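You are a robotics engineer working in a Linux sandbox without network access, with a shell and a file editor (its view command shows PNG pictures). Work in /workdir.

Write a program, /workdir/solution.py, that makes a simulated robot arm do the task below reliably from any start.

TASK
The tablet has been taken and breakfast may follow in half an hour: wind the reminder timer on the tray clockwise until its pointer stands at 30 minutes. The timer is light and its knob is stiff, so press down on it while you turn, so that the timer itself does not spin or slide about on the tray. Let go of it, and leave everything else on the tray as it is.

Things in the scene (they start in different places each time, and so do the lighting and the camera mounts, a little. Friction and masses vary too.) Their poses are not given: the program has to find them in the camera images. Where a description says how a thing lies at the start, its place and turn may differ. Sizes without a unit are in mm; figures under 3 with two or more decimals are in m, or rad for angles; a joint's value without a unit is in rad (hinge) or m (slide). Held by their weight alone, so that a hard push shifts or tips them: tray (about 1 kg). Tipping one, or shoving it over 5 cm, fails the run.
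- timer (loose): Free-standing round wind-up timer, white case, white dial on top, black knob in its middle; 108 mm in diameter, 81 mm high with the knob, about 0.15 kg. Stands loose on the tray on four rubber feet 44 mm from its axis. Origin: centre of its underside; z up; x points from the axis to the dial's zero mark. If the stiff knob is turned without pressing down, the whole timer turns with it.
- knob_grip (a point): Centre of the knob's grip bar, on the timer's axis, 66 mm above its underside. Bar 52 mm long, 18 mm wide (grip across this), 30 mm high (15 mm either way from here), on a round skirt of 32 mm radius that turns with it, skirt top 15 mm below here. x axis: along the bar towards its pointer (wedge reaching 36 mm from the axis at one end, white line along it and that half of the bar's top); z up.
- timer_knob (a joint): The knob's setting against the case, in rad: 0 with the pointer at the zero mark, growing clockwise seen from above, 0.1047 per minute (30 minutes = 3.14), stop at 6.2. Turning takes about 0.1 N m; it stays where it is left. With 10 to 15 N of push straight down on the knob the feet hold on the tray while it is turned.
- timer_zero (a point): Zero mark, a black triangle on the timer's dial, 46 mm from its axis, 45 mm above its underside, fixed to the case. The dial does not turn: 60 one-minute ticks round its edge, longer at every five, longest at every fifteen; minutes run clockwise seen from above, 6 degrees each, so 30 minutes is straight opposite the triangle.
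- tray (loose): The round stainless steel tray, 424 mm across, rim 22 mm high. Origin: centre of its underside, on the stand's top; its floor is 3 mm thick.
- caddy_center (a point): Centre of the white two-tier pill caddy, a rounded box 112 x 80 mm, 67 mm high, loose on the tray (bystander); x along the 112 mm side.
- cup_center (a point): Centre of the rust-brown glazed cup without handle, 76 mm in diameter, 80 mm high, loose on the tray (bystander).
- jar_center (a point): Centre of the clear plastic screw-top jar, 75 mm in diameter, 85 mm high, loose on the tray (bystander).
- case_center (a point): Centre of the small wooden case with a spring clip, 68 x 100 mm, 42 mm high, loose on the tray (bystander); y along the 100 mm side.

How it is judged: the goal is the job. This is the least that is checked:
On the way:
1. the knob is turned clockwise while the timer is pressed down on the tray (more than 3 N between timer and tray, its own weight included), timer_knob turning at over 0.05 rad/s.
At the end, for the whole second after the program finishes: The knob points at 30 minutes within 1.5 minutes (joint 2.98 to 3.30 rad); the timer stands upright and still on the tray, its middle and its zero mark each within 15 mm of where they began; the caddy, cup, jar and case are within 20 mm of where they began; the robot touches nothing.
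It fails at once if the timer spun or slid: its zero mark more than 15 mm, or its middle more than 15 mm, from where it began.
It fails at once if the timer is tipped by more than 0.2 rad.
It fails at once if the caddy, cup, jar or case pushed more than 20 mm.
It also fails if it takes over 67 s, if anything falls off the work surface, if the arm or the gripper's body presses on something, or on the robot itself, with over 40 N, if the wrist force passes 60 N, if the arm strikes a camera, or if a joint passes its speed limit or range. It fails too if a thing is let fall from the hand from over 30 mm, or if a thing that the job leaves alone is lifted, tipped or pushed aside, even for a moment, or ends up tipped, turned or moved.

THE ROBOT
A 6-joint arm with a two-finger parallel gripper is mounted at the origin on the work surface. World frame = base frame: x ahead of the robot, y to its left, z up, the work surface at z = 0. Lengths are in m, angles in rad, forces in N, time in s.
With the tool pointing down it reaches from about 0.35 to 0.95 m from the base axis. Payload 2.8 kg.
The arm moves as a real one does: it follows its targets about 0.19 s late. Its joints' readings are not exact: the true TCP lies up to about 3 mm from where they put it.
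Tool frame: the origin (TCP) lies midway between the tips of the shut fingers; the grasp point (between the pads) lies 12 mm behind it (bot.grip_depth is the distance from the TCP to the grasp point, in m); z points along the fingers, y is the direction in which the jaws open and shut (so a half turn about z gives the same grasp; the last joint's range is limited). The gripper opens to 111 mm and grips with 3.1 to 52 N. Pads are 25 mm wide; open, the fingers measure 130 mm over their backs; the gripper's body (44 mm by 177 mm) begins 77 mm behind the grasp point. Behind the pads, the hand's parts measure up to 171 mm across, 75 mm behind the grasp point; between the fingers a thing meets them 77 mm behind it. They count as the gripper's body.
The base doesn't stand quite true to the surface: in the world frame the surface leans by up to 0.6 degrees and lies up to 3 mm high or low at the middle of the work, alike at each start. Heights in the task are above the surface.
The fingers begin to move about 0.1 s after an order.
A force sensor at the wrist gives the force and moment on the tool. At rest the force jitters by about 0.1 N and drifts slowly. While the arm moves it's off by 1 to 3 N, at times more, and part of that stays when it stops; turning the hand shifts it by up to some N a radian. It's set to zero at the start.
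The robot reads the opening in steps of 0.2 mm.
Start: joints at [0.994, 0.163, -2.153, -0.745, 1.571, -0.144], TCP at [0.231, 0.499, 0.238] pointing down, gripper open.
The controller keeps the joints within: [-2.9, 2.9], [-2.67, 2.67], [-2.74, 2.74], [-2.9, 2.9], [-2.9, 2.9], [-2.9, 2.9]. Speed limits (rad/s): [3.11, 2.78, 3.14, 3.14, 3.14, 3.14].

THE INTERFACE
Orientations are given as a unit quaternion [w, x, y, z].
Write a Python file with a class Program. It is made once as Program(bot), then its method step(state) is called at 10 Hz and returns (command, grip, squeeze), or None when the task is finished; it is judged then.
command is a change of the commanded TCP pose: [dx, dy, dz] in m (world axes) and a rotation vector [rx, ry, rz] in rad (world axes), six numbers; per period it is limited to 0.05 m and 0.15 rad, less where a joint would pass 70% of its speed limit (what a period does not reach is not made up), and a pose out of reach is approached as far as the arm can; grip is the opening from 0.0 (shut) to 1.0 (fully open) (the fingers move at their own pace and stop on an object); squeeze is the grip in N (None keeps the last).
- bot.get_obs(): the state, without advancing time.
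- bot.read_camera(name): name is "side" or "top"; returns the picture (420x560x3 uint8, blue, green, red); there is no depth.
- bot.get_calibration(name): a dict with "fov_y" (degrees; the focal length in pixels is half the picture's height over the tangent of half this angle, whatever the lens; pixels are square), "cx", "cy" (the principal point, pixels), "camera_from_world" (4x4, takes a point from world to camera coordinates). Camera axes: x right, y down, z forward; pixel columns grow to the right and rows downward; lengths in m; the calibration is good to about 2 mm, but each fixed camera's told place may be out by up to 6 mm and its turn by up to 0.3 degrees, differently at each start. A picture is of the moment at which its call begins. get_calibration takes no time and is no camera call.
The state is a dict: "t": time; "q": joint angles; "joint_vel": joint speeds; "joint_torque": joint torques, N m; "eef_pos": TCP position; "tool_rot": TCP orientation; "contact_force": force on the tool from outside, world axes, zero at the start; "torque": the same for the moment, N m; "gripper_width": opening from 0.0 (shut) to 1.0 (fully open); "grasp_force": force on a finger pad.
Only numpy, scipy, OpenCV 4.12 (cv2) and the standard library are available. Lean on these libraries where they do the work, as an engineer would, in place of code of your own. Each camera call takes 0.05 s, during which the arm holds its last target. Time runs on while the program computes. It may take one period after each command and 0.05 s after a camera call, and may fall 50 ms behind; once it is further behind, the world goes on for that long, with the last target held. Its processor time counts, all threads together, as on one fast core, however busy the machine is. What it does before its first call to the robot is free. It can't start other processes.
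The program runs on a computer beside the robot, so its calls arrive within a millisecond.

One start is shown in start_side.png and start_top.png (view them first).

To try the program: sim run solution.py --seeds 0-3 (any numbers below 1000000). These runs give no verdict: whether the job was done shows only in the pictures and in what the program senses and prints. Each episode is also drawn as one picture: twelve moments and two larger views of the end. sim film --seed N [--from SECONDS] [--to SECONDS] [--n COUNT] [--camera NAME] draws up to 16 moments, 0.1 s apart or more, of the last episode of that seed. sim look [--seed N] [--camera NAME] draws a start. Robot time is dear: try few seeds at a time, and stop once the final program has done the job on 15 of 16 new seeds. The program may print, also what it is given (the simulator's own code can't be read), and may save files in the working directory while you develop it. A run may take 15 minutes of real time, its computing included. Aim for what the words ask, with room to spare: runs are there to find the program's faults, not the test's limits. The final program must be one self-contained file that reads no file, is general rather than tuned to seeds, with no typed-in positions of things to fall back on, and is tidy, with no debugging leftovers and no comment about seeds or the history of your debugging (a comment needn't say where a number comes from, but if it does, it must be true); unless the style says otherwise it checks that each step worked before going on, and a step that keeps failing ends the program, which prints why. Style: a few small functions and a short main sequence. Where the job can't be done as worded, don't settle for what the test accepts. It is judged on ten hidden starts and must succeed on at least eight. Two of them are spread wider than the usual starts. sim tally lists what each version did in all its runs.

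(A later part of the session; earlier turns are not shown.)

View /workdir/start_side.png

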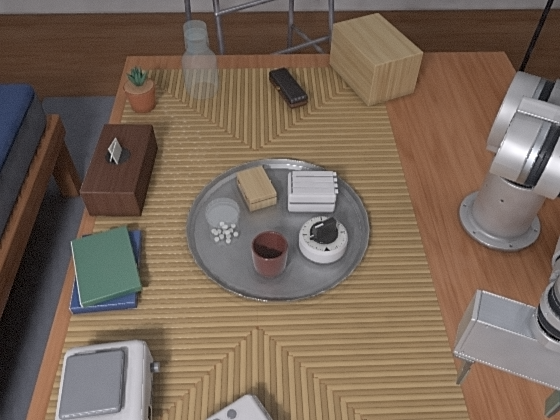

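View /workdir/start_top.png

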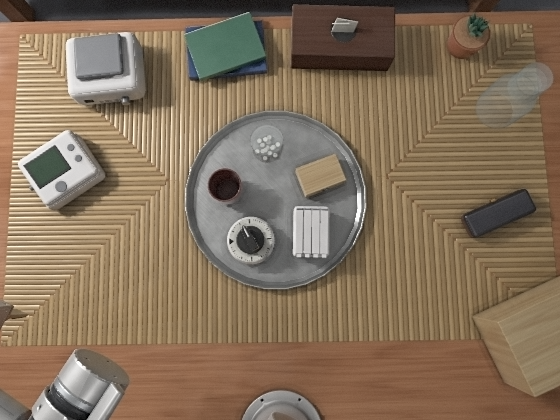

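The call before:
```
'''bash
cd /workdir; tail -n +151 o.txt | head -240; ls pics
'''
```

```text
probe  19.9 cz 68.8 e[0.1 -0.0 0.6] yaw 0.65 w 25.0/26.1 gf 0.0 F[-0.24 -0.20 -0.32] M[-0.029 0.020 0.004]
probe  20.0 cz 68.8 e[0.2 0.0 0.7] yaw 0.65 w 24.0/25.2 gf 0.8 F[1.16 -1.31 1.26] M[-0.259 -0.212 0.011]
hold   20.1 cz 68.8 e[0.2 -0.0 0.7] yaw 0.65 w 24.0/24.1 gf 0.9 F[0.95 -1.50 1.31] M[-0.294 -0.224 0.019]
hold   20.2 cz 68.8 e[0.2 -0.0 0.7] yaw 0.65 w 24.0/24.1 gf 1.0 F[1.46 -1.84 1.77] M[-0.337 -0.293 -0.004]
hold   20.3 cz 68.8 e[0.2 -0.0 0.7] yaw 0.65 w 24.0/24.1 gf 1.0 F[1.26 -1.75 1.93] M[-0.351 -0.267 0.008]
hold   20.4 cz 68.8 e[0.2 -0.0 0.7] yaw 0.65 w 24.0/24.1 gf 1.0 F[1.12 -1.76 1.67] M[-0.358 -0.274 0.007]
hold   20.5 cz 68.8 e[0.2 -0.0 0.6] yaw 0.65 w 24.0/24.1 gf 1.0 F[1.52 -1.71 1.70] M[-0.340 -0.299 0.014]
open   20.6 cz 68.8 e[0.2 -0.0 0.7] yaw 0.65 w 37.2/24.1 gf 1.0 F[1.44 -1.80 1.79] M[-0.350 -0.271 0.012]
open   20.7 cz 68.8 e[0.1 0.0 0.6] yaw 0.65 w 37.2/31.6 gf 0.0 F[0.35 -0.08 -0.21] M[-0.001 -0.001 -0.008]
open   20.8 cz 68.8 e[0.1 0.0 0.6] yaw 0.65 w 37.2/36.5 gf 0.0 F[0.25 -0.17 -0.12] M[0.003 -0.012 0.002]
open   20.9 cz 68.8 e[0.1 0.1 0.6] yaw 0.65 w 37.2/37.1 gf 0.0 F[0.19 -0.12 -0.22] M[-0.012 0.000 -0.009]
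down   21.0 cz 68.8 e[0.4 -0.3 0.6] yaw 0.65 w 37.2/37.1 gf 0.0 F[-0.08 -0.18 -0.11] M[-0.008 0.013 0.015]
down   21.1 cz 68.8 e[0.9 -1.0 0.6] yaw 0.65 w 37.2/37.1 gf 0.0 F[-0.09 0.02 0.00] M[0.009 -0.004 0.003]
down   21.2 cz 68.8 e[1.6 -1.8 0.6] yaw 0.65 w 37.2/37.1 gf 0.0 F[-0.03 -0.02 -0.38] M[-0.009 0.013 -0.010]
down   21.3 cz 68.8 e[2.3 -2.6 0.9] yaw 0.65 w 37.2/37.1 gf 0.0 F[0.06 0.62 -0.26] M[-0.015 -0.010 0.002]
down   21.4 cz 68.8 e[1.1 -2.7 0.1] yaw 0.65 w 37.2/37.1 gf 0.0 F[0.25 0.29 -0.04] M[-0.019 0.006 -0.002]
down   21.5 cz 67.4 e[0.5 -1.5 1.3] yaw 0.65 w 37.2/37.1 gf 0.0 F[0.01 0.22 -0.50] M[0.006 0.004 -0.005]
down   21.6 cz 63.6 e[0.6 -0.6 5.3] yaw 0.65 w 37.2/37.1 gf 0.0 F[0.43 0.18 0.03] M[0.018 -0.011 0.007]
down   21.7 cz 59.0 e[1.3 -0.2 9.2] yaw 0.65 w 37.2/37.1 gf 0.0 F[-0.21 -0.24 0.14] M[-0.010 -0.000 0.022]
down   21.8 cz 55.2 e[1.0 0.1 8.9] yaw 0.65 w 37.2/37.1 gf 0.0 F[0.35 0.44 0.33] M[0.009 -0.012 -0.002]
down   21.9 cz 53.8 e[0.2 0.3 4.9] yaw 0.65 w 37.2/37.1 gf 0.0 F[-0.11 0.02 0.47] M[-0.001 -0.012 -0.016]
down   22.0 cz 53.8 e[-0.4 0.3 1.2] yaw 0.65 w 37.2/37.1 gf 0.0 F[-0.30 0.44 0.35] M[-0.010 -0.001 0.000]
down   22.1 cz 53.8 e[-0.3 0.4 0.1] yaw 0.65 w 37.2/37.1 gf 0.0 F[-0.05 -0.03 0.35] M[0.002 -0.002 0.014]
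down   22.2 cz 53.8 e[-0.1 0.4 0.3] yaw 0.65 w 37.2/37.1 gf 0.0 F[0.13 0.11 -0.01] M[0.009 -0.006 0.015]
down   22.3 cz 53.8 e[-0.0 0.3 0.4] yaw 0.65 w 37.2/37.1 gf 0.0 F[0.02 0.32 -0.04] M[-0.007 -0.011 -0.001]
down   22.4 cz 53.8 e[0.1 0.4 0.5] yaw 0.65 w 37.2/37.1 gf 0.0 F[-0.02 0.18 0.02] M[-0.025 -0.003 -0.010]
down   22.5 cz 53.8 e[0.1 0.3 0.5] yaw 0.65 w 37.2/37.1 gf 0.0 F[0.14 0.21 -0.07] M[0.006 -0.001 0.006]
down   22.6 cz 53.8 e[0.0 0.3 0.5] yaw 0.65 w 37.2/37.1 gf 0.0 F[0.05 0.29 -0.00] M[-0.002 -0.000 -0.005]
down   22.7 cz 53.8 e[0.1 0.3 0.5] yaw 0.65 w 37.2/37.1 gf 0.0 F[0.03 0.27 -0.14] M[0.003 -0.016 -0.001]
grip   22.8 cz 53.8 e[0.1 0.3 0.5] yaw 0.65 w 37.2/37.1 gf 0.0 F[0.09 0.24 -0.04] M[0.002 0.026 -0.001]
grip   22.9 cz 53.8 e[0.1 0.3 0.5] yaw 0.65 w 35.2/37.1 gf 0.0 F[0.07 0.06 -0.04] M[0.008 0.009 0.007]
grip   23.0 cz 53.8 e[0.1 0.3 0.5] yaw 0.65 w 33.2/35.4 gf 0.0 F[0.13 0.12 -0.01] M[0.006 -0.020 -0.008]
grip   23.1 cz 53.8 e[0.1 0.3 0.5] yaw 0.65 w 31.2/33.6 gf 0.0 F[0.05 0.32 -0.07] M[-0.006 -0.009 0.002]
grip   23.2 cz 53.8 e[0.1 0.3 0.6] yaw 0.65 w 29.2/31.6 gf 1.1 F[1.03 -1.51 1.96] M[-0.392 -0.256 -0.036]
grip   23.3 cz 53.8 e[0.1 0.3 0.5] yaw 0.65 w 27.2/29.6 gf 0.5 F[0.53 -0.69 0.58] M[-0.203 -0.110 -0.014]
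grip   23.4 cz 53.8 e[0.1 0.3 0.6] yaw 0.65 w 25.2/27.6 gf 0.7 F[1.17 -1.20 1.39] M[-0.233 -0.172 -0.015]
grip   23.5 cz 53.8 e[0.1 0.3 0.5] yaw 0.65 w 23.2/25.4 gf 0.7 F[0.98 -0.98 0.95] M[-0.242 -0.166 -0.030]
grip   23.6 cz 53.8 e[0.1 0.3 0.6] yaw 0.65 w 21.2/23.4 gf 0.7 F[1.49 -1.31 1.56] M[-0.282 -0.196 -0.019]
grip   23.7 cz 53.8 e[0.1 0.3 0.5] yaw 0.65 w 19.2/21.4 gf 0.7 F[0.78 -1.30 1.22] M[-0.249 -0.172 -0.021]
grip   23.8 cz 53.8 e[0.1 0.3 0.6] yaw 0.65 w 17.2/19.5 gf 1.2 F[1.89 -1.82 2.11] M[-0.359 -0.341 -0.022]
grip   23.9 cz 53.8 e[0.1 0.3 0.5] yaw 0.65 w 15.2/18.1 gf 5.0 F[0.19 0.04 -0.15] M[-0.033 0.024 -0.001]
grip   24.0 cz 53.8 e[0.1 0.3 0.5] yaw 0.65 w 13.2/18.1 gf 5.0 F[-0.12 -0.16 -0.28] M[-0.006 0.017 -0.009]
grip   24.1 cz 53.8 e[0.1 0.3 0.5] yaw 0.65 w 0.0/17.9 gf 29.9 F[0.14 -0.15 -0.26] M[-0.010 0.004 0.011]
grip   24.2 cz 53.8 e[0.1 0.4 0.5] yaw 0.65 w 0.0/17.9 gf 29.9 F[0.30 -0.07 -0.20] M[-0.006 0.002 0.001]
grip   24.3 cz 53.8 e[0.1 0.4 0.5] yaw 0.65 w 0.0/17.9 gf 29.9 F[0.29 -0.18 -0.25] M[-0.009 0.008 0.014]
grip   24.4 cz 53.8 e[0.1 0.4 0.5] yaw 0.65 w 0.0/17.9 gf 29.9 F[0.17 -0.13 -0.38] M[-0.007 0.012 0.017]
grip   24.5 cz 53.8 e[0.1 0.3 0.4] yaw 0.65 w 0.0/17.9 gf 29.9 F[0.18 -0.21 -0.31] M[0.010 0.025 0.005]
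grip   24.6 cz 53.8 e[0.1 0.4 0.5] yaw 0.65 w 0.0/17.9 gf 29.9 F[0.29 -0.01 -0.25] M[0.013 0.012 0.016]
grip   24.7 cz 53.8 e[0.1 0.4 0.5] yaw 0.65 w 0.0/17.9 gf 29.9 F[0.10 -0.06 -0.51] M[-0.015 0.010 0.018]
grip   24.8 cz 53.8 e[0.1 0.4 0.5] yaw 0.65 w 0.0/17.9 gf 29.9 F[0.30 0.30 -0.23] M[-0.003 0.023 0.036]
press  24.9 cz 53.6 e[0.1 0.4 0.8] yaw 0.65 w 0.0/17.9 gf 29.9 F[0.29 -0.14 -0.25] M[0.008 0.021 0.033]
press  25.0 cz 53.3 e[0.1 0.3 1.0] yaw 0.65 w 0.0/17.9 gf 29.9 F[0.02 0.01 -0.27] M[0.008 0.029 0.009]
press  25.1 cz 53.0 e[0.1 0.3 1.3] yaw 0.65 w 0.0/17.9 gf 29.9 F[0.05 -0.29 -0.22] M[0.011 0.007 0.014]
press  25.2 cz 52.8 e[0.3 0.3 1.5] yaw 0.65 w 0.0/17.9 gf 29.9 F[0.39 -0.22 -0.96] M[-0.039 -0.020 0.009]
press  25.3 cz 52.5 e[0.5 0.3 1.7] yaw 0.65 w 0.0/17.9 gf 29.9 F[-5.27 -0.77 10.26] M[-0.055 1.197 -0.005]
press  25.4 cz 52.5 e[0.7 0.3 1.7] yaw 0.65 w 0.0/17.9 gf 29.9 F[-5.90 -0.67 11.41] M[-0.043 1.316 -0.044]
press  25.5 cz 52.5 e[0.7 0.3 1.7] yaw 0.65 w 0.0/17.9 gf 29.9 F[-6.13 -0.35 12.29] M[-0.063 1.389 -0.036]
press  25.6 cz 52.5 e[0.8 0.3 1.7] yaw 0.65 w 0.0/17.9 gf 29.9 F[-6.34 -0.77 12.76] M[-0.047 1.402 -0.034]
press  25.7 cz 52.5 e[0.8 0.3 1.7] yaw 0.65 w 0.0/17.9 gf 29.9 F[-6.48 -0.63 13.15] M[-0.030 1.436 -0.065]
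press  25.8 cz 52.5 e[0.8 0.3 1.7] yaw 0.65 w 0.0/17.9 gf 29.9 F[-6.70 -0.61 12.96] M[-0.037 1.458 -0.048]
press  25.9 cz 52.5 e[0.8 0.2 1.7] yaw 0.65 w 0.0/17.9 gf 29.9 F[-6.54 -0.36 13.15] M[-0.037 1.437 -0.048]
press  26.0 cz 52.5 e[0.8 0.3 1.7] yaw 0.65 w 0.0/17.9 gf 29.9 F[-6.36 -0.48 12.97] M[-0.047 1.457 -0.048]
press  26.1 cz 52.5 e[0.8 0.2 1.6] yaw 0.65 w 0.0/17.9 gf 29.9 F[-6.60 -0.61 13.22] M[-0.036 1.449 -0.045]
press  26.2 cz 52.5 e[0.8 0.3 1.6] yaw 0.65 w 0.0/17.9 gf 29.9 F[-6.70 -0.64 12.99] M[-0.032 1.440 -0.048]
press  26.3 cz 52.5 e[0.8 0.3 1.6] yaw 0.65 w 0.0/17.9 gf 29.9 F[-6.40 -0.47 12.83] M[-0.024 1.458 -0.036]
press  26.4 cz 52.5 e[0.8 0.2 1.6] yaw 0.65 w 0.0/17.9 gf 29.9 F[-6.53 -0.49 13.14] M[-0.040 1.457 -0.044]
press  26.5 cz 52.6 e[0.8 0.3 1.6] yaw 0.65 w 0.0/17.9 gf 29.9 F[-6.55 -0.51 13.18] M[-0.033 1.443 -0.045]
press  26.6 cz 52.6 e[0.8 0.3 1.6] yaw 0.65 w 0.0/17.9 gf 29.9 F[-6.60 -0.66 13.00] M[-0.030 1.450 -0.044]
press  26.7 cz 52.6 e[0.8 0.3 1.6] yaw 0.65 w 0.0/17.9 gf 29.9 F[-6.41 -0.45 13.02] M[-0.015 1.465 -0.057]
press  26.8 cz 52.6 e[0.8 0.2 1.6] yaw 0.65 w 0.0/17.9 gf 29.9 F[-6.54 -0.76 12.92] M[-0.048 1.465 -0.025]
press  26.9 cz 52.6 e[0.8 0.3 1.6] yaw 0.65 w 0.0/17.9 gf 29.9 F[-6.62 -0.79 13.12] M[-0.039 1.448 -0.040]
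press  27.0 cz 52.6 e[0.8 0.2 1.6] yaw 0.65 w 0.0/17.9 gf 29.9 F[-6.66 -0.36 13.12] M[-0.048 1.462 -0.067]
press  27.1 cz 52.6 e[0.8 0.2 1.6] yaw 0.65 w 0.0/17.9 gf 29.9 F[-6.48 -0.53 13.03] M[-0.049 1.462 -0.051]
press  27.2 cz 52.6 e[0.8 0.3 1.5] yaw 0.65 w 0.0/17.9 gf 29.9 F[-6.62 -0.77 13.07] M[-0.037 1.446 -0.047]
press  27.3 cz 52.7 e[0.8 0.3 1.5] yaw 0.65 w 0.0/17.9 gf 29.9 F[-6.42 -0.61 13.01] M[-0.024 1.454 -0.057]
press  27.4 cz 52.7 e[0.8 0.3 1.5] yaw 0.65 w 0.0/17.9 gf 29.9 F[-6.41 -0.69 13.04] M[-0.024 1.461 -0.051]
press  27.5 cz 52.7 e[0.8 0.3 1.5] yaw 0.65 w 0.0/17.9 gf 29.9 F[-6.43 -0.45 12.94] M[-0.038 1.449 -0.036]
press  27.6 cz 52.7 e[0.8 0.3 1.5] yaw 0.65 w 0.0/17.9 gf 29.9 F[-6.48 -0.72 13.05] M[-0.024 1.443 -0.071]
press  27.7 cz 52.7 e[0.8 0.3 1.4] yaw 0.65 w 0.0/17.9 gf 29.9 F[-6.44 -0.74 13.01] M[-0.033 1.466 -0.041]
press  27.8 cz 52.7 e[0.8 0.3 1.5] yaw 0.65 w 0.0/17.9 gf 29.9 F[-6.46 -0.53 13.08] M[-0.035 1.449 -0.056]
turn   27.9 cz 52.7 e[0.8 0.3 1.4] yaw 0.65 w 0.0/17.9 gf 29.9 F[-6.65 -0.69 13.10] M[-0.035 1.443 -0.064]
turn   28.0 cz 52.7 e[0.8 0.3 1.4] yaw 0.64 w 0.0/17.9 gf 29.9 F[-6.60 -0.60 13.19] M[-0.045 1.483 0.043]
turn   28.1 cz 52.7 e[0.8 0.3 1.4] yaw 0.64 w 0.0/17.9 gf 29.9 F[-6.56 -0.59 13.44] M[-0.020 1.505 0.124]
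turn   28.2 cz 52.8 e[0.8 0.3 1.4] yaw 0.63 w 0.0/17.9 gf 29.9 F[-5.69 -0.26 12.14] M[0.011 1.235 0.152]
turn   28.3 cz 52.8 e[0.8 0.3 1.4] yaw 0.61 w 0.0/17.9 gf 29.9 F[-6.50 0.71 13.12] M[0.159 1.397 0.137]
turn   28.4 cz 52.8 e[0.8 0.3 1.4] yaw 0.60 w 0.0/17.9 gf 29.9 F[-5.61 0.04 12.86] M[0.102 1.259 0.141]
turn   28.5 cz 52.8 e[0.8 0.4 1.4] yaw 0.58 w 0.0/17.9 gf 29.9 F[-5.46 -0.05 12.11] M[0.157 1.177 0.134]
turn   28.6 cz 52.8 e[0.8 0.5 1.4] yaw 0.56 w 0.0/17.9 gf 29.9 F[-6.12 0.48 12.51] M[0.178 1.461 0.142]
turn   28.7 cz 52.8 e[0.8 0.4 1.4] yaw 0.54 w 0.0/17.9 gf 29.9 F[-5.15 1.45 12.97] M[0.346 1.235 0.154]
turn   28.8 cz 52.8 e[0.8 0.5 1.4] yaw 0.52 w 0.0/17.9 gf 29.9 F[-5.76 1.16 13.02] M[0.318 1.296 0.137]
turn   28.9 cz 52.8 e[0.9 0.6 1.4] yaw 0.49 w 0.0/17.9 gf 29.9 F[-4.27 1.65 11.58] M[0.476 0.986 0.148]
turn   29.0 cz 52.8 e[0.8 0.6 1.4] yaw 0.46 w 0.0/17.9 gf 29.9 F[-3.52 1.84 12.36] M[0.466 1.006 0.146]
turn   29.1 cz 52.8 e[0.9 0.7 1.4] yaw 0.43 w 0.0/17.9 gf 29.9 F[-4.00 3.35 12.22] M[0.704 1.054 0.149]
turn   29.2 cz 52.8 e[0.8 0.7 1.4] yaw 0.40 w 0.0/17.9 gf 29.9 F[-3.89 2.15 11.46] M[0.678 0.902 0.147]
turn   29.3 cz 52.8 e[0.9 0.7 1.4] yaw 0.36 w 0.0/17.9 gf 29.9 F[-3.44 3.52 11.12] M[0.815 0.677 0.136]
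turn   29.4 cz 52.7 e[0.9 0.9 1.5] yaw 0.33 w 0.0/17.9 gf 29.9 F[-3.83 3.58 11.26] M[0.810 0.791 0.139]
turn   29.5 cz 52.7 e[0.9 0.9 1.5] yaw 0.29 w 0.0/17.9 gf 29.9 F[-1.90 4.64 9.88] M[0.773 0.418 0.138]
turn   29.6 cz 52.7 e[0.9 0.9 1.5] yaw 0.25 w 0.0/17.9 gf 29.9 F[-2.42 5.38 9.19] M[1.033 0.467 0.156]
turn   29.7 cz 52.6 e[0.9 0.9 1.6] yaw 0.20 w 0.0/17.9 gf 29.9 F[-0.35 4.26 8.55] M[0.885 0.322 0.152]
turn   29.8 cz 52.5 e[0.9 0.9 1.7] yaw 0.16 w 0.0/17.9 gf 29.9 F[-0.71 5.06 9.39] M[0.913 0.215 0.137]
turn   29.9 cz 52.5 e[0.9 0.9 1.7] yaw 0.12 w 0.0/17.9 gf 29.9 F[0.79 3.35 7.55] M[0.632 0.064 0.122]
turn   30.0 cz 52.4 e[0.9 0.9 1.9] yaw 0.07 w 0.0/17.9 gf 29.9 F[-0.21 4.43 8.32] M[0.892 0.137 0.144]
turn   30.1 cz 52.3 e[0.9 0.9 1.9] yaw 0.02 w 0.0/17.9 gf 29.9 F[-0.44 2.01 8.01] M[0.515 0.101 0.103]
turn   30.2 cz 52.2 e[0.9 0.8 2.0] yaw -0.02 w 0.0/17.9 gf 29.9 F[-0.91 1.03 10.45] M[0.316 0.307 0.118]
turn   30.3 cz 52.1 e[1.1 0.9 2.0] yaw -0.07 w 0.0/17.9 gf 29.9 F[-2.15 4.18 12.37] M[0.898 0.757 0.142]
turn   30.4 cz 52.1 e[1.2 0.9 2.0] yaw -0.12 w 0.0/17.9 gf 29.9 F[-0.13 4.63 10.98] M[1.000 0.319 0.126]
turn   30.5 cz 52.1 e[1.2 1.2 2.1] yaw -0.17 w 0.0/17.9 gf 29.9 F[0.24 2.33 10.44] M[0.443 0.177 0.128]
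turn   30.6 cz 52.1 e[1.2 1.5 2.1] yaw -0.22 w 0.0/17.9 gf 29.9 F[0.53 3.60 10.89] M[0.867 0.081 0.133]
turn   30.7 cz 52.0 e[1.3 1.6 2.1] yaw -0.27 w 0.0/17.9 gf 29.9 F[0.52 4.99 10.69] M[0.963 -0.060 0.134]
turn   30.8 cz 52.0 e[1.3 1.6 2.2] yaw -0.32 w 0.0/17.9 gf 29.9 F[1.06 3.89 10.46] M[0.772 -0.113 0.140]
turn   30.9 cz 52.0 e[1.4 1.6 2.3] yaw -0.38 w 0.0/17.9 gf 29.9 F[1.39 3.08 10.98] M[0.771 -0.146 0.143]
turn   31.0 cz 51.9 e[1.3 1.6 2.2] yaw -0.43 w 0.0/17.9 gf 29.9 F[1.56 4.08 11.31] M[0.833 -0.212 0.125]
turn   31.1 cz 51.9 e[1.4 1.6 2.3] yaw -0.48 w 0.0/17.9 gf 29.9 F[1.90 3.26 11.42] M[0.755 -0.224 0.136]
turn   31.2 cz 51.9 e[1.4 1.6 2.3] yaw -0.53 w 0.0/17.9 gf 29.9 F[2.32 4.01 11.36] M[0.868 -0.292 0.141]
turn   31.3 cz 51.9 e[1.4 1.6 2.3] yaw -0.58 w 0.0/17.9 gf 29.9 F[2.66 4.42 11.13] M[0.835 -0.348 0.147]
turn   31.4 cz 51.8 e[1.4 1.6 2.4] yaw -0.63 w 0.0/17.9 gf 29.9 F[2.90 3.20 11.54] M[0.756 -0.546 0.136]
turn   31.5 cz 51.8 e[1.4 1.5 2.4] yaw -0.67 w 0.0/17.9 gf 29.9 F[2.88 2.37 11.98] M[0.466 -0.617 0.119]
turn   31.6 cz 51.8 e[1.4 1.6 2.4] yaw -0.72 w 0.0/17.9 gf 29.9 F[3.89 1.51 11.64] M[0.481 -0.679 0.121]
turn   31.7 cz 51.8 e[1.5 1.6 2.4] yaw -0.77 w 0.0/17.9 gf 29.9 F[4.57 2.70 12.01] M[0.532 -0.843 0.139]
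turn   31.8 cz 51.8 e[1.4 1.6 2.4] yaw -0.81 w 0.0/17.9 gf 29.9 F[5.40 2.27 12.22] M[0.513 -0.932 0.140]
turn   31.9 cz 51.8 e[1.5 1.5 2.5] yaw -0.85 w 0.0/17.9 gf 29.9 F[3.95 1.54 9.80] M[0.376 -0.722 0.118]
turn   32.0 cz 51.7 e[1.5 1.5 2.6] yaw -0.90 w 0.0/17.9 gf 29.9 F[4.35 1.46 10.53] M[0.333 -0.828 0.128]
turn   32.1 cz 51.7 e[1.5 1.5 2.6] yaw -0.94 w 0.0/17.9 gf 29.9 F[4.37 0.80 9.96] M[0.211 -0.792 0.110]
turn   32.2 cz 51.6 e[1.5 1.5 2.7] yaw -0.98 w 0.0/17.9 gf 29.9 F[5.75 2.56 10.86] M[0.533 -1.040 0.129]
turn   32.3 cz 51.6 e[1.5 1.5 2.7] yaw -1.01 w 0.0/17.9 gf 29.9 F[6.61 1.56 10.99] M[0.451 -1.149 0.148]
turn   32.4 cz 51.6 e[1.5 1.5 2.7] yaw -1.05 w 0.0/17.9 gf 29.9 F[5.05 2.12 11.13] M[0.425 -0.939 0.141]
turn   32.5 cz 51.6 e[1.5 1.5 2.7] yaw -1.08 w 0.0/17.9 gf 29.9 F[4.97 1.35 11.09] M[0.163 -0.883 0.134]
turn   32.6 cz 51.5 e[1.5 1.5 2.8] yaw -1.11 w 0.0/17.9 gf 29.9 F[6.18 0.89 12.17] M[0.429 -1.252 0.131]
turn   32.7 cz 51.5 e[1.5 1.5 2.7] yaw -1.14 w 0.0/17.9 gf 29.9 F[5.73 1.64 11.62] M[0.373 -0.998 0.117]
turn   32.8 cz 51.5 e[1.6 1.5 2.8] yaw -1.17 w 0.0/17.9 gf 29.9 F[6.18 2.03 11.97] M[0.556 -1.245 0.120]
turn   32.9 cz 51.5 e[1.5 1.6 2.8] yaw -1.19 w 0.0/17.9 gf 29.9 F[5.93 1.71 11.66] M[0.472 -1.117 0.124]
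turn   33.0 cz 51.5 e[1.5 1.5 2.8] yaw -1.21 w 0.0/17.9 gf 29.9 F[4.55 1.01 11.53] M[0.334 -0.933 0.134]
turn   33.1 cz 51.5 e[1.5 1.5 2.8] yaw -1.23 w 0.0/17.9 gf 29.9 F[6.09 2.54 12.40] M[0.491 -1.192 0.134]
turn   33.2 cz 51.5 e[1.5 1.5 2.8] yaw -1.25 w 0.0/17.9 gf 29.9 F[5.54 1.32 11.28] M[0.326 -0.919 0.117]
turn   33.3 cz 51.4 e[1.5 1.5 2.9] yaw -1.26 w 0.0/17.9 gf 29.9 F[6.41 2.06 11.78] M[0.441 -1.152 0.139]
turn   33.4 cz 51.4 e[1.5 1.5 2.9] yaw -1.28 w 0.0/17.9 gf 29.9 F[6.23 2.07 12.05] M[0.454 -1.219 0.129]
turn   33.5 cz 51.4 e[1.5 1.5 2.9] yaw -1.29 w 0.0/17.9 gf 29.9 F[5.55 1.78 11.67] M[0.357 -1.048 0.109]
turn   33.6 cz 51.4 e[1.5 1.5 2.9] yaw -1.29 w 0.0/17.9 gf 29.9 F[6.55 1.36 11.49] M[0.393 -1.202 0.130]
turn   33.7 cz 51.4 e[1.6 1.5 2.9] yaw -1.30 w 0.0/17.9 gf 29.9 F[6.86 1.89 12.25] M[0.449 -1.313 0.136]
turn   33.8 cz 51.4 e[1.5 1.5 2.9] yaw -1.30 w 0.0/17.9 gf 29.9 F[5.56 0.86 11.35] M[0.303 -0.934 0.132]
end    33.9 cz 51.4 e[1.5 1.5 2.9] yaw -1.30 w 0.0/17.9 gf 29.9 F[5.51 0.86 11.47] M[0.295 -0.980 0.127]
end    34.0 cz 51.4 e[1.5 1.5 2.9] yaw -1.30 w 0.0/17.9 gf 29.9 F[5.52 0.82 11.69] M[0.322 -1.005 0.126]
end    34.1 cz 51.4 e[1.6 1.5 2.9] yaw -1.30 w 0.0/17.9 gf 29.9 F[5.38 1.01 11.32] M[0.313 -1.017 0.092]
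end    34.2 cz 51.4 e[1.5 1.5 2.9] yaw -1.30 w 0.0/17.9 gf 29.9 F[5.44 1.11 11.37] M[0.301 -1.027 0.132]
end    34.3 cz 51.4 e[1.5 1.5 2.9] yaw -1.30 w 0.0/17.9 gf 29.9 F[5.41 0.95 11.38] M[0.280 -1.009 0.134]
end    34.4 cz 51.4 e[1.5 1.5 2.9] yaw -1.30 w 40.0/17.9 gf 29.9 F[5.55 1.04 11.30] M[0.330 -1.012 0.133]
end    34.5 cz 51.4 e[1.0 1.5 1.9] yaw -1.30 w 40.0/25.4 gf 0.0 F[0.66 -0.76 1.17] M[-0.025 -0.053 -0.011]
end    34.6 cz 51.4 e[0.5 1.2 0.9] yaw -1.30 w 40.0/36.5 gf 0.0 F[-0.04 -1.06 0.39] M[-0.023 -0.006 -0.006]
end    34.7 cz 51.4 e[0.4 0.9 0.8] yaw -1.30 w 40.0/39.6 gf 0.0 F[0.08 -0.59 0.43] M[-0.028 -0.002 -0.008]
end    34.8 cz 51.4 e[0.4 0.8 0.7] yaw -1.30 w 40.0/40.0 gf 0.0 F[-0.02 -0.42 0.19] M[-0.030 -0.000 -0.005]
end    34.9 cz 51.4 e[-0.1 0.8 0.3] yaw -1.30 w 40.0/40.0 gf 0.0 F[-0.43 -0.45 0.13] M[-0.033 0.006 -0.008]
end    35.0 cz 51.4 e[-0.3 0.7 0.1] yaw -1.30 w 40.0/40.0 gf 0.0 F[0.15 -0.79 -0.20] M[-0.012 -0.002 -0.015]
end    35.1 cz 51.4 e[-0.5 0.6 -0.0] yaw -1.30 w 40.0/40.0 gf 0.0 F[0.48 -0.73 0.18] M[-0.026 -0.006 -0.005]
end    35.2 cz 51.4 e[-0.6 0.7 -0.1] yaw -1.30 w 40.0/40.0 gf 0.0 F[0.08 -0.53 -0.02] M[-0.022 -0.024 0.004]
end    35.3 cz 51.4 e[-0.6 0.7 -0.1] yaw -1.30 w 40.0/40.0 gf 0.0 F[-0.06 -0.65 0.08] M[-0.030 -0.002 -0.031]
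end    35.4 cz 54.6 e[-0.7 0.7 -3.5] yaw -1.30 w 40.0/40.0 gf 0.4 F[0.78 -0.78 0.58] M[-0.026 -0.173 -0.024]
end    35.5 cz 63.9 e[-0.8 0.7 -12.9] yaw -1.30 w 40.0/40.0 gf 3.5 F[4.16 -0.94 7.05] M[0.022 -0.997 -0.051]
end    35.6 cz 78.7 e[-2.7 0.8 -26.1] yaw -1.30 w 40.0/40.0 gf 0.0 F[-0.27 -0.80 -1.25] M[-0.045 0.016 -0.006]
end    35.7 cz 98.0 e[-2.5 0.8 -34.4] yaw -1.30 w 40.0/40.0 gf 0.0 F[-0.43 -0.90 -1.16] M[-0.039 0.001 -0.015]
end    35.8 cz 120.5 e[-2.4 0.8 -40.2] yaw -1.30 w 40.0/40.0 gf 0.0 F[1.07 -0.20 -1.26] M[-0.033 0.008 -0.004]
end    35.9 cz 144.6 e[-1.9 0.7 -44.3] yaw -1.30 w 40.0/40.0 gf 0.0 F[0.37 -1.25 0.61] M[-0.029 -0.007 -0.018]
end    36.0 cz 168.8 e[-1.3 0.7 -45.8] yaw -1.30 w 40.0/40.0 gf 0.0 F[0.66 -1.04 0.39] M[-0.034 0.014 -0.008]
end    36.1 cz 191.2 e[-0.8 0.7 -44.2] yaw -1.30 w 40.0/40.0 gf 0.0 F[0.21 -1.41 0.26] M[-0.039 -0.001 -0.020]
end    36.2 cz 210.6 e[-0.4 0.6 -39.7] yaw -1.30 w 40.0/40.0 gf 0.0 F[-1.72 -1.57 -0.51] M[-0.022 -0.000 0.005]
end    36.3 cz 225.4 e[-0.2 0.6 -32.7] yaw -1.30 w 40.0/40.0 gf 0.0 F[0.34 -1.81 -0.30] M[-0.031 0.000 -0.016]
end    36.4 cz 234.7 e[-0.1 0.6 -23.6] yaw -1.30 w 40.0/40.0 gf 0.0 F[-0.20 1.07 -1.10] M[-0.022 0.005 0.001]
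end    36.5 cz 237.9 e[-0.2 0.6 -13.2] yaw -1.30 w 40.0/40.0 gf 0.0 F[0.65 -1.25 0.26] M[-0.009 0.001 0.004]
end    36.6 cz 237.9 e[0.4 -0.2 -5.1] yaw -1.30 w 40.0/40.0 gf 0.0 F[0.40 0.09 -0.04] M[-0.043 0.006 -0.015]
end    36.7 cz 237.9 e[1.9 -2.6 -2.1] yaw -1.30 w 40.0/40.0 gf 0.0 F[-0.18 -0.74 0.19] M[-0.024 0.014 -0.017]
end    36.8 cz 237.9 e[4.3 -5.9 -1.2] yaw -1.30 w 40.0/40.0 gf 0.0 F[0.05 -1.01 -0.33] M[-0.042 0.016 -0.024]
end    36.9 cz 237.9 e[8.6 -8.6 1.3] yaw -1.30 w 40.0/40.0 gf 0.0 F[0.77 -0.95 -0.21] M[-0.026 -0.019 -0.013]
end    37.0 cz 237.9 e[10.7 -11.0 2.0] yaw -1.30 w 40.0/40.0 gf 0.0 F[1.43 -1.23 0.73] M[-0.053 -0.019 -0.018]
end    37.1 cz 237.9 e[10.8 -13.1 0.6] yaw -1.30 w 40.0/40.0 gf 0.0 F[0.42 -2.12 0.51] M[-0.056 -0.007 -0.022]
end    37.2 cz 237.9 e[11.6 -15.4 -0.3] yaw -1.30 w 40.0/40.0 gf 0.0 F[0.50 -2.59 -0.21] M[-0.047 -0.006 -0.007]
end    37.3 cz 237.9 e[13.8 -17.7 0.2] yaw -1.30 w 40.0/40.0 gf 0.0 F[0.49 -1.63 -0.70] M[-0.052 -0.024 -0.014]
end    37.4 cz 237.9 e[15.7 -20.0 0.3] yaw -1.30 w 40.0/40.0 gf 0.0 F[0.80 -1.43 0.06] M[-0.034 -0.013 -0.013]
end    37.5 cz 237.9 e[17.5 -22.1 0.5] yaw -1.30 w 40.0/40.0 gf 0.0 F[0.54 -2.58 -0.66] M[-0.036 -0.014 -0.010]
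end    37.6 cz 237.9 e[19.1 -24.1 0.6] yaw -1.30 w 40.0/40.0 gf 0.0 F[-0.28 -0.93 -1.40] M[-0.049 -0.006 -0.008]
end    37.7 cz 237.9 e[20.6 -26.0 0.7] yaw -1.30 w 40.0/40.0 gf 0.0 F[1.33 -1.75 0.24] M[-0.032 -0.016 0.010]
end    37.8 cz 237.9 e[22.0 -27.6 0.7] yaw -1.30 w 40.0/40.0 gf 0.0 F[-0.45 -0.63 0.18] M[-0.025 0.000 -0.013]
end    37.9 cz 237.9 e[23.2 -29.1 0.8] yaw -1.30 w 40.0/40.0 gf 0.0 F[-0.94 -2.19 2.72] M[-0.052 -0.010 -0.011]
end    38.0 cz 237.9 e[24.2 -30.5 0.8] yaw -1.30 w 40.0/40.0 gf 0.0 F[0.83 0.18 -0.38] M[-0.044 0.015 -0.009]
end    38.1 cz 237.9 e[25.1 -31.6 0.9] yaw -1.30 w 40.0/40.0 gf 0.0 F[0.83 -1.57 2.31] M[-0.037 -0.016 -0.020]
end    38.2 cz 237.9 e[25.8 -32.4 0.9] yaw -1.30 w 40.0/40.0 gf 0.0 F[0.12 -1.11 1.92] M[-0.026 0.004 -0.005]
end    38.3 cz 237.9 e[26.3 -33.1 1.0] yaw -1.30 w 40.0/40.0 gf 0.0 F[0.34 -0.09 -0.10] M[-0.029 0.004 0.013]
end    38.4 cz 237.9 e[26.6 -33.6 1.0] yaw -1.30 w 40.0/40.0 gf 0.0 F[-0.32 -2.37 0.84] M[-0.025 -0.006 -0.016]
end    38.5 cz 237.9 e[26.8 -33.8 1.1] yaw -1.30 w 40.0/40.0 gf 0.0 F[-0.57 -1.52 0.62] M[-0.032 0.003 -0.016]
end    38.6 cz 237.9 e[26.8 -33.7 1.2] yaw -1.30 w 40.0/40.0 gf 0.0 F[-0.90 -1.00 -1.73] M[-0.023 -0.007 -0.023]
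end    38.7 cz 237.9 e[26.5 -33.5 1.2] yaw -1.30 w 40.0/40.0 gf 0.0 F[1.89 -1.18 -1.11] M[-0.034 -0.010 -0.008]
end    38.8 cz 237.9 e[26.0 -33.1 1.2] yaw -1.30 w 40.0/40.0 gf 0.0 F[2.02 -0.35 0.52] M[-0.031 -0.017 -0.009]
end    38.9 cz 237.9 e[24.3 -33.0 1.2] yaw -1.30 w 40.0/40.0 gf 0.0 F[-0.53 -1.98 0.99] M[-0.023 -0.008 0.005]
end    39.0 cz 237.9 e[21.8 -33.4 1.1] yaw -1.30 w 40.0/40.0 gf 0.0 F[0.17 -0.70 0.31] M[-0.045 0.030 -0.001]
end    39.1 cz 237.9 e[20.7 -32.5 1.6] yaw -1.30 w 40.0/40.0 gf 0.0 F[-0.52 0.01 -0.09] M[-0.008 0.002 -0.011]
end    39.2 cz 237.9 e[19.9 -31.1 1.8] yaw -1.30 w 40.0/40.0 gf 0.0 F[-1.62 0.18 -1.39] M[-0.033 0.018 -0.009]
end    39.3 cz 237.9 e[18.8 -29.5 1.8] yaw -1.30 w 40.0/40.0 gf 0.0 F[-0.23 -0.96 -0.21] M[-0.038 0.014 0.004]
end    39.4 cz 237.9 e[17.7 -27.6 2.1] yaw -1.30 w 40.0/40.0 gf 0.0 F[-0.37 -2.01 0.85] M[-0.048 -0.001 -0.000]
end    39.5 cz 237.9 e[16.3 -25.4 2.5] yaw -1.30 w 40.0/40.0 gf 0.0 F[-1.32 -0.68 -0.50] M[-0.019 0.021 0.007]
end    39.6 cz 237.9 e[14.9 -23.0 2.9] yaw -1.30 w 40.0/40.0 gf 0.0 F[-0.02 -0.21 0.36] M[-0.009 -0.004 0.005]
end    39.7 cz 237.9 e[13.7 -20.1 3.5] yaw -1.30 w 40.0/40.0 gf 0.0 F[1.81 -0.64 0.24] M[-0.031 -0.012 -0.017]
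end    39.8 cz 237.9 e[12.3 -17.2 2.8] yaw -1.30 w 40.0/40.0 gf 0.0 F[-1.77 -1.55 -1.23] M[-0.024 0.001 0.006]
end    39.9 cz 237.9 e[10.8 -14.4 1.5] yaw -1.30 w 40.0/40.0 gf 0.0 F[1.12 -0.70 0.55] M[-0.016 0.013 -0.014]
end    40.0 cz 237.9 e[9.0 -11.7 0.7] yaw -1.30 w 40.0/40.0 gf 0.0 F[0.05 0.37 -0.58] M[-0.017 -0.009 -0.006]
end    40.1 cz 237.9 e[7.1 -8.8 0.5] yaw -1.30 w 40.0/40.0 gf 0.0 F[-0.84 -1.14 -0.09] M[-0.043 0.033 -0.004]
end    40.2 cz 237.9 e[5.1 -6.0 0.6] yaw -1.30 w 40.0/40.0 gf 0.0 F[0.35 -0.72 0.54] M[-0.018 0.012 -0.020]
end    40.3 cz 237.9 e[2.9 -3.2 0.6] yaw -1.30 w 40.0/40.0 gf 0.0 F[-0.51 0.22 -0.12] M[-0.009 0.001 -0.001]
end    40.4 cz 237.9 e[1.4 -1.1 0.6] yaw -1.30 w 40.0/40.0 gf 0.0 F[-0.06 -0.52 0.18] M[-0.010 -0.007 -0.024]
end    40.5 cz 237.9 e[0.8 -0.3 0.6] yaw -1.30 w 40.0/40.0 gf 0.0 F[0.30 -0.75 0.08] M[-0.018 0.017 -0.014]
end    40.6 cz 237.9 e[0.6 -0.0 0.7] yaw -1.30 w 40.0/40.0 gf 0.0 F[0.11 -0.29 0.05] M[-0.007 0.004 0.003]
film_17_0.png
look_1.png
```

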